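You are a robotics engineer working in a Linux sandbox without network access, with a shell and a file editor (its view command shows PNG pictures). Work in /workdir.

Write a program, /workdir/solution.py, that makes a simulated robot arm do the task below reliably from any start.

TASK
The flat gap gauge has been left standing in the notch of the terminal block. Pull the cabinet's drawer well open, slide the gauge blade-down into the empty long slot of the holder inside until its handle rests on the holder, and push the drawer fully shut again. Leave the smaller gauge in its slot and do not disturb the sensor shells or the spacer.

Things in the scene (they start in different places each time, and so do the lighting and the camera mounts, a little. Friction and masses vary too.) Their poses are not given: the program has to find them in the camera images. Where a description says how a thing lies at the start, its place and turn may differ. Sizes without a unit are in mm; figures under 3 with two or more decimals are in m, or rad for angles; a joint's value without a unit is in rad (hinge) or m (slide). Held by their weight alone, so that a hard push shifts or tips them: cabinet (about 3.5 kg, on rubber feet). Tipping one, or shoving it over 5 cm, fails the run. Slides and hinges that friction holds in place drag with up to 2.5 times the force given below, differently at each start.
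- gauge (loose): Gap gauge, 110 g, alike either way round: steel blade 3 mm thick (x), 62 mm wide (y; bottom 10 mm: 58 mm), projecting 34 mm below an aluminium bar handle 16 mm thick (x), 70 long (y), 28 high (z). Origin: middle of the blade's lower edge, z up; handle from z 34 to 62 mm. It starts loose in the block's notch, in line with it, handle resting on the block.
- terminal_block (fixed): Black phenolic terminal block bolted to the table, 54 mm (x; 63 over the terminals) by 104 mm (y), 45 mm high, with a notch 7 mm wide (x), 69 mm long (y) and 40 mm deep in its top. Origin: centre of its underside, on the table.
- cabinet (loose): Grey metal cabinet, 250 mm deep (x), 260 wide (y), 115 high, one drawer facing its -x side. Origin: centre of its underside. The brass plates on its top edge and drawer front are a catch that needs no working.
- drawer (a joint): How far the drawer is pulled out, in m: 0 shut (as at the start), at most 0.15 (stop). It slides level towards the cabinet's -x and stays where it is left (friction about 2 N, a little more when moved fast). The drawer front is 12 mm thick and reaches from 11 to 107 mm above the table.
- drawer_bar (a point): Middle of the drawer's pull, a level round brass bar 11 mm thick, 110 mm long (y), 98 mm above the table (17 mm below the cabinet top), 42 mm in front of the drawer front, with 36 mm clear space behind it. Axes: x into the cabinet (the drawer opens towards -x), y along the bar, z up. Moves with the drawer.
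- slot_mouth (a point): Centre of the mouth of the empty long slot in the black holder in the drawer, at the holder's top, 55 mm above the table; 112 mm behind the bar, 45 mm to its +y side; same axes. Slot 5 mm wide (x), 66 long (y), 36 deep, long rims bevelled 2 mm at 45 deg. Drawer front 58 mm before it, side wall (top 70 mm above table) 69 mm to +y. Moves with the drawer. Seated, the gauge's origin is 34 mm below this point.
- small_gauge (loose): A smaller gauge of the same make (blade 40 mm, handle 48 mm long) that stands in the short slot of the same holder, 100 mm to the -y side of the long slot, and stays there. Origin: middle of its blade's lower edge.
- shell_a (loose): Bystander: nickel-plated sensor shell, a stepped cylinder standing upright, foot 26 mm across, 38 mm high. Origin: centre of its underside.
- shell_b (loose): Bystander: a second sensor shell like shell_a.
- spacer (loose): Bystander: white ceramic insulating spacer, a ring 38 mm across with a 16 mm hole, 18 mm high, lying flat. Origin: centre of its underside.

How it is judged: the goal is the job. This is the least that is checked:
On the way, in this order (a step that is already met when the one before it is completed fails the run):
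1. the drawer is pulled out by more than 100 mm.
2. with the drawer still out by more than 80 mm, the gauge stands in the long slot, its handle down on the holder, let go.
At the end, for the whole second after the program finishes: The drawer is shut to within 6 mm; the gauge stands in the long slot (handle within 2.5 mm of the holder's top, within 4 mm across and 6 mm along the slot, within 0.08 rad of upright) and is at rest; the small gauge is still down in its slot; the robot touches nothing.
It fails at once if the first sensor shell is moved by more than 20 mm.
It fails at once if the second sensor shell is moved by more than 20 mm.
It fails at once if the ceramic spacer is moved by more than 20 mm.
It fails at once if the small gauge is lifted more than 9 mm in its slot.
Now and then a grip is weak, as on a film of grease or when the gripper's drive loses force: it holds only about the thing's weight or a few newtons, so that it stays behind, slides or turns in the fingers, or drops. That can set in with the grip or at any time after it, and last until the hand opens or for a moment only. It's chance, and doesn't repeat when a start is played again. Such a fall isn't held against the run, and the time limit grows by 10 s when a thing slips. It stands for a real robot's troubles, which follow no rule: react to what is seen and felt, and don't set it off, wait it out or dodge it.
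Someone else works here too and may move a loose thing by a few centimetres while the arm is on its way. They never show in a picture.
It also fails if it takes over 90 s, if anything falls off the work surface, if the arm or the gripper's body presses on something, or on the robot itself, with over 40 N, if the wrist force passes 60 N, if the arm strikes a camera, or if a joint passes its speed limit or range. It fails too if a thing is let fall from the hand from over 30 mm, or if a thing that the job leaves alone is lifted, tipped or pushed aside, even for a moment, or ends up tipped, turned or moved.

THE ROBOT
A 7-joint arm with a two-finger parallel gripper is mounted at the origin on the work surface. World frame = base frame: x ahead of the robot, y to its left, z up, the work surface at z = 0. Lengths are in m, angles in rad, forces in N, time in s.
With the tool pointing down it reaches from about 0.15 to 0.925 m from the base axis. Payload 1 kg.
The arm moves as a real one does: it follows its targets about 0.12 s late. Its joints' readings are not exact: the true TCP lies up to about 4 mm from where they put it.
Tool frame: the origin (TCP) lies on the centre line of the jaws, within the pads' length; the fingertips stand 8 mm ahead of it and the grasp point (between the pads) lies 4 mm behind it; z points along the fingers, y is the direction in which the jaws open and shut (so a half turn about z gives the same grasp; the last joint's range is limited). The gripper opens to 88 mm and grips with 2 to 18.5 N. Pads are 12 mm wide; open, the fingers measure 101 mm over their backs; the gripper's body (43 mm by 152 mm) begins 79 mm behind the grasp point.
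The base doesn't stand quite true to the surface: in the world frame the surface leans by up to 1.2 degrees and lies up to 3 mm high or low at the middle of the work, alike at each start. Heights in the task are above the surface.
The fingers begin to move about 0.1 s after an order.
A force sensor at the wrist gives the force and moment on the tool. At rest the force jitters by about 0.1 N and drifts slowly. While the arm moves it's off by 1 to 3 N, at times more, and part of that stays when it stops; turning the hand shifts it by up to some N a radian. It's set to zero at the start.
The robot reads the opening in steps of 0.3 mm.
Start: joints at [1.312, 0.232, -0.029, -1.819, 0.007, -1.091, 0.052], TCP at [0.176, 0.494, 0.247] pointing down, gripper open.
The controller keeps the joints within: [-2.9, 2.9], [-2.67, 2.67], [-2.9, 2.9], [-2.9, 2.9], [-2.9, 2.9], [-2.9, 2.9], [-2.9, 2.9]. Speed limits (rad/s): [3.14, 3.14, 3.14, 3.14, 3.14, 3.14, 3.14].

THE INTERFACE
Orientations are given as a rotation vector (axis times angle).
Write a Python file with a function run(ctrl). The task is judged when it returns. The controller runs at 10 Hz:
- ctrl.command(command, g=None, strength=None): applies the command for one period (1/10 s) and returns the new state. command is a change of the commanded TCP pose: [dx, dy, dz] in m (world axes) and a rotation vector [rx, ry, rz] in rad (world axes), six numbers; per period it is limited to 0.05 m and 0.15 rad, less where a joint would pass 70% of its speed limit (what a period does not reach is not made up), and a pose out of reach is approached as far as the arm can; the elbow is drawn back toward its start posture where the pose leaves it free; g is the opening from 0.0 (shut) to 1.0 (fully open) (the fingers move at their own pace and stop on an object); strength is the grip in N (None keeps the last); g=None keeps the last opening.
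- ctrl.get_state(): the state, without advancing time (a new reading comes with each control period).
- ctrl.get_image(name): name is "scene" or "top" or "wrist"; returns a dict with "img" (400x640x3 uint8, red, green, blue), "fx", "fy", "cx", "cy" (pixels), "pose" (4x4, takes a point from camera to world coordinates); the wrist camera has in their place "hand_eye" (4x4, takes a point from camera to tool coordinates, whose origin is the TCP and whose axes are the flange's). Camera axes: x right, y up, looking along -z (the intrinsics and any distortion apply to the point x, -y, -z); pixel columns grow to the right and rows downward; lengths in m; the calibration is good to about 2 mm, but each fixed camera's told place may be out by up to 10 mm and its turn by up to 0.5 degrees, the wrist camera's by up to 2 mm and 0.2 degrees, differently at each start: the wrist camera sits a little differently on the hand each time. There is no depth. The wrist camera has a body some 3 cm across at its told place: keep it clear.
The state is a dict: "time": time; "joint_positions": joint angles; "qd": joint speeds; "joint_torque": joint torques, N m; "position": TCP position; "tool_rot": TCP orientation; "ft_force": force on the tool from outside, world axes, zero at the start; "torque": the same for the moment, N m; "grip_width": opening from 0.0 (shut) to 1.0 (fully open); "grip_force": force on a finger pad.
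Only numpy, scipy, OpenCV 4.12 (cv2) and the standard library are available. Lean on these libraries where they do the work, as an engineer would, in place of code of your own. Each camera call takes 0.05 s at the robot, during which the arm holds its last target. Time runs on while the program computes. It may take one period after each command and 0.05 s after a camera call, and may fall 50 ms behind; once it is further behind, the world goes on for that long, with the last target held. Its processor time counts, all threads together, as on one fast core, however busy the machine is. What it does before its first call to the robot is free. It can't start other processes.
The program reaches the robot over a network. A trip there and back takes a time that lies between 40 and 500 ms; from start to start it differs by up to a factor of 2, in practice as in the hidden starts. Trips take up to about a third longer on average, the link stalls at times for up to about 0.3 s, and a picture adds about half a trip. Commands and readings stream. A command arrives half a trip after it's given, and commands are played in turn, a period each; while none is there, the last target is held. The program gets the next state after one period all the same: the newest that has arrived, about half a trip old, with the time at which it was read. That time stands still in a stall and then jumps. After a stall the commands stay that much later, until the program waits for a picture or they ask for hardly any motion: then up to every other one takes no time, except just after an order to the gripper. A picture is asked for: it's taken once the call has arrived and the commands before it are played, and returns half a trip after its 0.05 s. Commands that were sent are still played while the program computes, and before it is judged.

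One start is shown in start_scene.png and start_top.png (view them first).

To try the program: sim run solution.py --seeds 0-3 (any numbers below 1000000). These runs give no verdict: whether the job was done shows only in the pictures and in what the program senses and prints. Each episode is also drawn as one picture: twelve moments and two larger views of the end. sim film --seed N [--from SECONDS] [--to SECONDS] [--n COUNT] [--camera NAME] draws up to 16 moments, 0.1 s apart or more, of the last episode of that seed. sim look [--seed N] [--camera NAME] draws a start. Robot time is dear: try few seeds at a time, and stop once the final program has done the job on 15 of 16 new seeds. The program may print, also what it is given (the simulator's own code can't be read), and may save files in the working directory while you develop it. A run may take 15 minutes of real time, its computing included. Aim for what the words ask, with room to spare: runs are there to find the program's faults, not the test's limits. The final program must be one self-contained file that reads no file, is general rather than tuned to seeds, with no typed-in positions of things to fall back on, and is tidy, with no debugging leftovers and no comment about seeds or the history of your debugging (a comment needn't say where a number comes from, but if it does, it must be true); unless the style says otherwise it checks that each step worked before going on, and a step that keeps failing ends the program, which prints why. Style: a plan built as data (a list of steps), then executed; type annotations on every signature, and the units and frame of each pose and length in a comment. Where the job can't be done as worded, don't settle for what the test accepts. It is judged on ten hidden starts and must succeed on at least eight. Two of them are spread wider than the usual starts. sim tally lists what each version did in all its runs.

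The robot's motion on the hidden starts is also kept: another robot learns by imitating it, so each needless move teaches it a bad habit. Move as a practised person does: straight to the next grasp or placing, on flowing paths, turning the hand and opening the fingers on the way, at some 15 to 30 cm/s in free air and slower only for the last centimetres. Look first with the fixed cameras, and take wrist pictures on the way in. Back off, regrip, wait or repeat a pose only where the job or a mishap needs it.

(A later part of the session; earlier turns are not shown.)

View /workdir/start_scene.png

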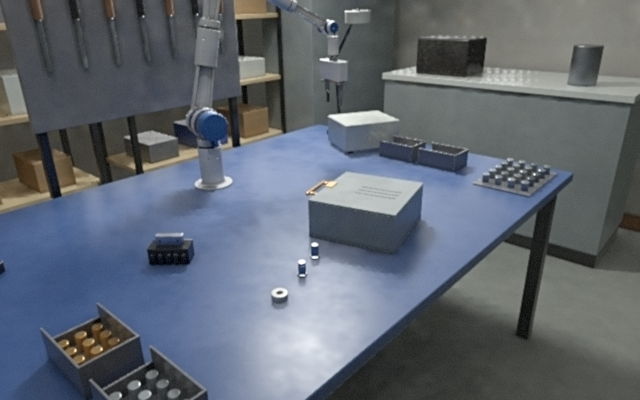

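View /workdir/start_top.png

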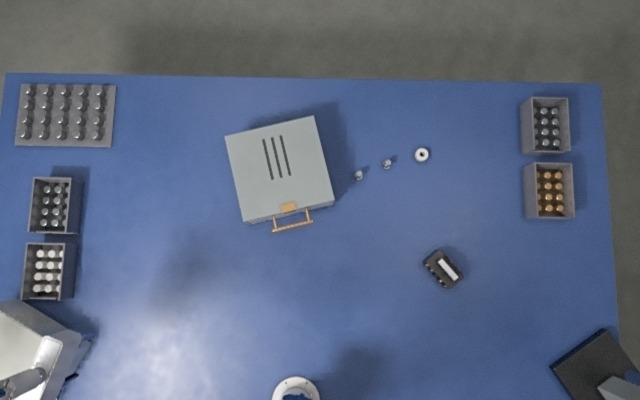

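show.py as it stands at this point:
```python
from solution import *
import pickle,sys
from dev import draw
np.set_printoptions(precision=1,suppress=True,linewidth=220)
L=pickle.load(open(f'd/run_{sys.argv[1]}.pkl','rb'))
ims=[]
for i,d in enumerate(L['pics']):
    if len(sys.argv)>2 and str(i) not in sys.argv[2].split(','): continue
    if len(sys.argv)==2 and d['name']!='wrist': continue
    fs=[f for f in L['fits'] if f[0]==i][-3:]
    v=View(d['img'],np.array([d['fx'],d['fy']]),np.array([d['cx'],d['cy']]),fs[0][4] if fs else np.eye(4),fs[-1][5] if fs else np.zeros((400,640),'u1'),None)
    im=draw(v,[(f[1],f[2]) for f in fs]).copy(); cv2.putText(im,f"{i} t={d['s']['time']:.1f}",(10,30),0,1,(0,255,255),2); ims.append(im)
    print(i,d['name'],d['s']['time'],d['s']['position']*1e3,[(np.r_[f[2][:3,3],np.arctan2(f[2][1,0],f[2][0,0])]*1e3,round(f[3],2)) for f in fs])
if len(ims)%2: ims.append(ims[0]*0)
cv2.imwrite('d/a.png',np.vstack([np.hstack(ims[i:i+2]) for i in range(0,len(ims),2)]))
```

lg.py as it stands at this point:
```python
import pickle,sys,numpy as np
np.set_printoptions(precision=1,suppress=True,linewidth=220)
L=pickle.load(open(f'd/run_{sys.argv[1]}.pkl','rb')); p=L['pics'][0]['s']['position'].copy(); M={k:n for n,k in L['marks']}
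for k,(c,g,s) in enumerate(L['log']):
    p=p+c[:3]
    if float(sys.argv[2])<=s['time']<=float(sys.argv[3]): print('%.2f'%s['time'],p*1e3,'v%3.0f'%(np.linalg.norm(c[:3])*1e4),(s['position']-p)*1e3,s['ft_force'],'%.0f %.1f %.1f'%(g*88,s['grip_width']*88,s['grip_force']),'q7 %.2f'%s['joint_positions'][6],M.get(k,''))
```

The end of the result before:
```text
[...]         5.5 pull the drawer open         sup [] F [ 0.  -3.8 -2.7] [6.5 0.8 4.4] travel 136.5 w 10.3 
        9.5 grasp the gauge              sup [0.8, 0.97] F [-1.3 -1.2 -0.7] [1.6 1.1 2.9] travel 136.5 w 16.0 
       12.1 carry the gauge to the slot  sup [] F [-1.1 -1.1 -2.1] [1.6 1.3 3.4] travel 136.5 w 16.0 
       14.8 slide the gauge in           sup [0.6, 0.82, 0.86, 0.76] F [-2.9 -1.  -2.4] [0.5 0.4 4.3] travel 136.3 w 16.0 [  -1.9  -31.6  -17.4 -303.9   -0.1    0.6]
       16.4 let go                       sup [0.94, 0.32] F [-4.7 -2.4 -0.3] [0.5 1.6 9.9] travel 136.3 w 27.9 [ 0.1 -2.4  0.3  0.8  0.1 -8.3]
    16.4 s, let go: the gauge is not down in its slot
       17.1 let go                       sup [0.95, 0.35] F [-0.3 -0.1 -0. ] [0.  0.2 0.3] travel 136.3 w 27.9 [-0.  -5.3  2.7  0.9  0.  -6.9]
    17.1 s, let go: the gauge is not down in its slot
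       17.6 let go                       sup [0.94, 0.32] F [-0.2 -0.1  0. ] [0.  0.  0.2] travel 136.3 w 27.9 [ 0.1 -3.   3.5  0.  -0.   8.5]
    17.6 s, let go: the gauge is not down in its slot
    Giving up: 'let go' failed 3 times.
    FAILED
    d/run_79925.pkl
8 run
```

```bash
cd /workdir; python3 show.py 79925 2,3,4; python3 lg.py 79925 11.5 16; sim film --seed 15 --from 11.5 --to 16 --n 12 --camera wrist
```

View /workdir/d/a.png

```text
2 wrist 8.0667 [ 440.7 -251.3  134.7] [(array([ 442.4, -256.2,   -3.9,   38. ]), 0.8), (array([ 442.4, -256.3,    7. ,   34.7]), 0.97)]
3 wrist 12.55 [532.6 188.4 149.9] [(array([527.8, 156.2,  86.4, -84.4]), 0.82), (array([415.6, 152.4,   3.5, -90.4]), 0.86), (array([551.3, 139.7,   2.6, -90.6]), 0.76)]
4 wrist 16.4083 [417.3 153.3 148.8] [(array([416.3, 151.8,   1.7, -86.8]), 0.94), (array([531.8, 184.4,  22.8, -95. ]), 0.32)]
11.57 [521.1 132.6 183. ] v271 [ -22.3 -109.8    1.9] [0.3 0.2 0.3] 0 16.0 16.0 q7 -1.41 
11.68 [526.3 158.4 182.9] v264 [ -22.1 -109.2    2. ] [-0.6 -1.1 -0.6] 0 16.0 16.0 q7 -1.35 
11.78 [530. 177. 177.] v198 [ -20.4 -101.2    7.9] [-0.1 -0.1 -0.9] 0 16.0 16.0 q7 -1.29 
11.86 [531.9 186.4 163.8] v163 [-17.7 -88.5  21.2] [-0.5 -0.1 -0.9] 0 16.0 16.0 q7 -1.24 
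11.97 [532.3 188.4 152.7] v112 [-12.2 -61.9  32.2] [-1.1 -0.5 -0.4] 0 16.0 16.0 q7 -1.18 
12.07 [532.4 188.5 149. ] v 38 [ -6.3 -34.7  35. ] [-0.8  0.5 -0.6] 0 16.0 16.0 q7 -1.13 
12.17 [532.4 188.5 149. ] v  0 [ -2.8 -16.9  30. ] [-0.5  0.  -1. ] 0 16.0 16.0 q7 -1.09 slide the gauge in
12.72 [532.5 189.  149.5] v  7 [ 0.2 -0.4  0.4] [-0.  -0.1 -1.1] 0 16.0 16.0 q7 -1.06 
12.82 [532.9 190.3 150.8] v 18 [-0.2 -0.5 -1.3] [ 0.1  0.3 -1.3] 0 16.0 16.0 q7 -1.07 
12.92 [533.2 191.6 152.1] v 19 [-0.6 -1.7 -3.1] [-0.1 -0.1 -1.5] 0 16.0 16.0 q7 -1.09 
13.02 [533.6 192.8 153.5] v 19 [-0.9 -2.4 -3.6] [-0.  -0.1 -0.9] 0 16.0 16.0 q7 -1.13 
13.12 [533.9 194.1 154.9] v 19 [-0.8 -2.6 -3.4] [-0.8 -0.1 -1. ] 0 16.0 16.0 q7 -1.18 
13.22 [534.3 195.4 156.2] v 19 [-0.9 -2.9 -3.5] [-0.1  0.1 -0.4] 0 16.0 16.0 q7 -1.22 
13.32 [534.6 196.6 155. ] v 17 [-0.8 -2.8 -0.8] [-0.1 -0.3 -1. ] 0 16.0 16.0 q7 -1.28 
13.43 [534.7 197.1 147.1] v 80 [-0.3 -2.   7.9] [-0.1 -0.1 -1. ] 0 16.0 16.0 q7 -1.34 
13.47 [534.7 197.1 138.1] v 90 [ 0.1 -1.7 16.3] [-0.  -0.2 -1.2] 0 16.0 16.0 q7 -1.36 
13.62 [534.7 197.2 134.1] v 40 [ 0.8 -1.2 12.7] [ 0.  -0.1 -0.4] 0 16.0 16.0 q7 -1.41 
13.72 [534.7 197.2 130.7] v 34 [ 0.1 -0.6  8.8] [ 0.2 -0.1 -2.4] 0 16.0 16.0 q7 -1.42 
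13.82 [534.6 197.2 127.3] v 34 [ 0.1 -0.1  6.8] [ 0.3 -0.2 -1. ] 0 16.0 16.0 q7 -1.42 
13.93 [534.6 197.2 123.7] v 37 [0.4 0.2 7.3] [-0.3  0.4 -0.7] 0 16.0 16.0 q7 -1.43 
14.01 [534.6 197.2 117.9] v 58 [ 0.4  0.7 10.4] [-0.3  0.3 -1.1] 0 16.0 16.0 q7 -1.43 
14.12 [534.6 197.2 112.1] v 58 [ 0.4  1.  11.5] [-0.   0.1 -1.2] 0 16.0 16.0 q7 -1.43 
14.22 [534.5 197.2 106.4] v 58 [ 0.3  0.7 12. ] [-0.2 -0.2 -0.7] 0 16.0 16.0 q7 -1.44 
14.32 [534.5 197.3 100.6] v 58 [ 0.3  0.5 12.1] [ 0.5 -0.3 -1.1] 0 16.0 16.0 q7 -1.44 
14.41 [534.5 197.3  97.6] v 30 [ 0.2  0.5 10.3] [ 0.1 -0.2 -1.1] 0 16.0 16.0 q7 -1.45 
14.53 [534.5 197.3  96.5] v 12 [-0.3  0.5  5. ] [-0.6  0.  -0.9] 0 16.0 16.0 q7 -1.45 
14.61 [534.5 197.3  95.3] v 12 [-0.3  0.5  3.3] [-0.6 -0.1 -1. ] 0 16.0 16.0 q7 -1.46 
14.71 [534.5 197.3  94.2] v 12 [-0.3  0.4  2.8] [-1.1 -0.  -0.2] 0 16.0 16.0 q7 -1.46 
14.82 [534.5 197.3  93. ] v 12 [-0.2  0.5  3.4] [-2.9 -1.   4.3] 0 16.0 16.0 q7 -1.46 
14.93 [534.5 197.3  93. ] v  0 [-0.1  0.4  2.9] [-4.7 -2.   8.5] 28 16.0 16.0 q7 -1.46 let go
15.02 [534.5 197.3  93. ] v  0 [0.4 0.  2.5] [-4.5 -2.4  9.9] 28 16.0 16.0 q7 -1.46 
15.12 [534.5 197.3  96.6] v 36 [ 1.3  0.2 -2.5] [0.5 0.1 0.4] 28 25.6 0.0 q7 -1.46 
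15.22 [534.5 197.3 107.4] v107 [  0.6   0.4 -13.5] [0.  0.  0.2] 28 27.6 0.0 q7 -1.46 
15.31 [533.2 196.8 125. ] v176 [  0.2   0.7 -29.8] [ 0.  -0.1  0.1] 28 27.9 0.0 q7 -1.46 
15.43 [525.4 193.8 138.6] v160 [  7.5   3.4 -32. ] [-0.1 -0.5  1.1] 28 27.9 0.0 q7 -1.45 
15.53 [510.8 188.2 143.9] v165 [ 21.5   8.2 -20.7] [0.1 0.3 0.4] 28 27.9 0.0 q7 -1.43 
15.62 [493.  181.5 144.6] v191 [33.5 12.4 -6.9] [0.1 0.8 0.6] 28 27.9 0.0 q7 -1.40 
15.72 [469.2 172.4 145.5] v254 [45.5 17.  -1.1] [0.3 0.  0.4] 28 27.9 0.0 q7 -1.37 
15.82 [446.1 163.6 146.3] v247 [50.4 19.2  0. ] [0.2 1.6 0.7] 28 27.9 0.0 q7 -1.31 
15.93 [429.4 157.3 147. ] v179 [42.7 16.7  0.2] [ 0.3 -0.8  0.7] 28 27.9 0.0 q7 -1.24 
picture: /workdir/pics/part_0_15.png
```

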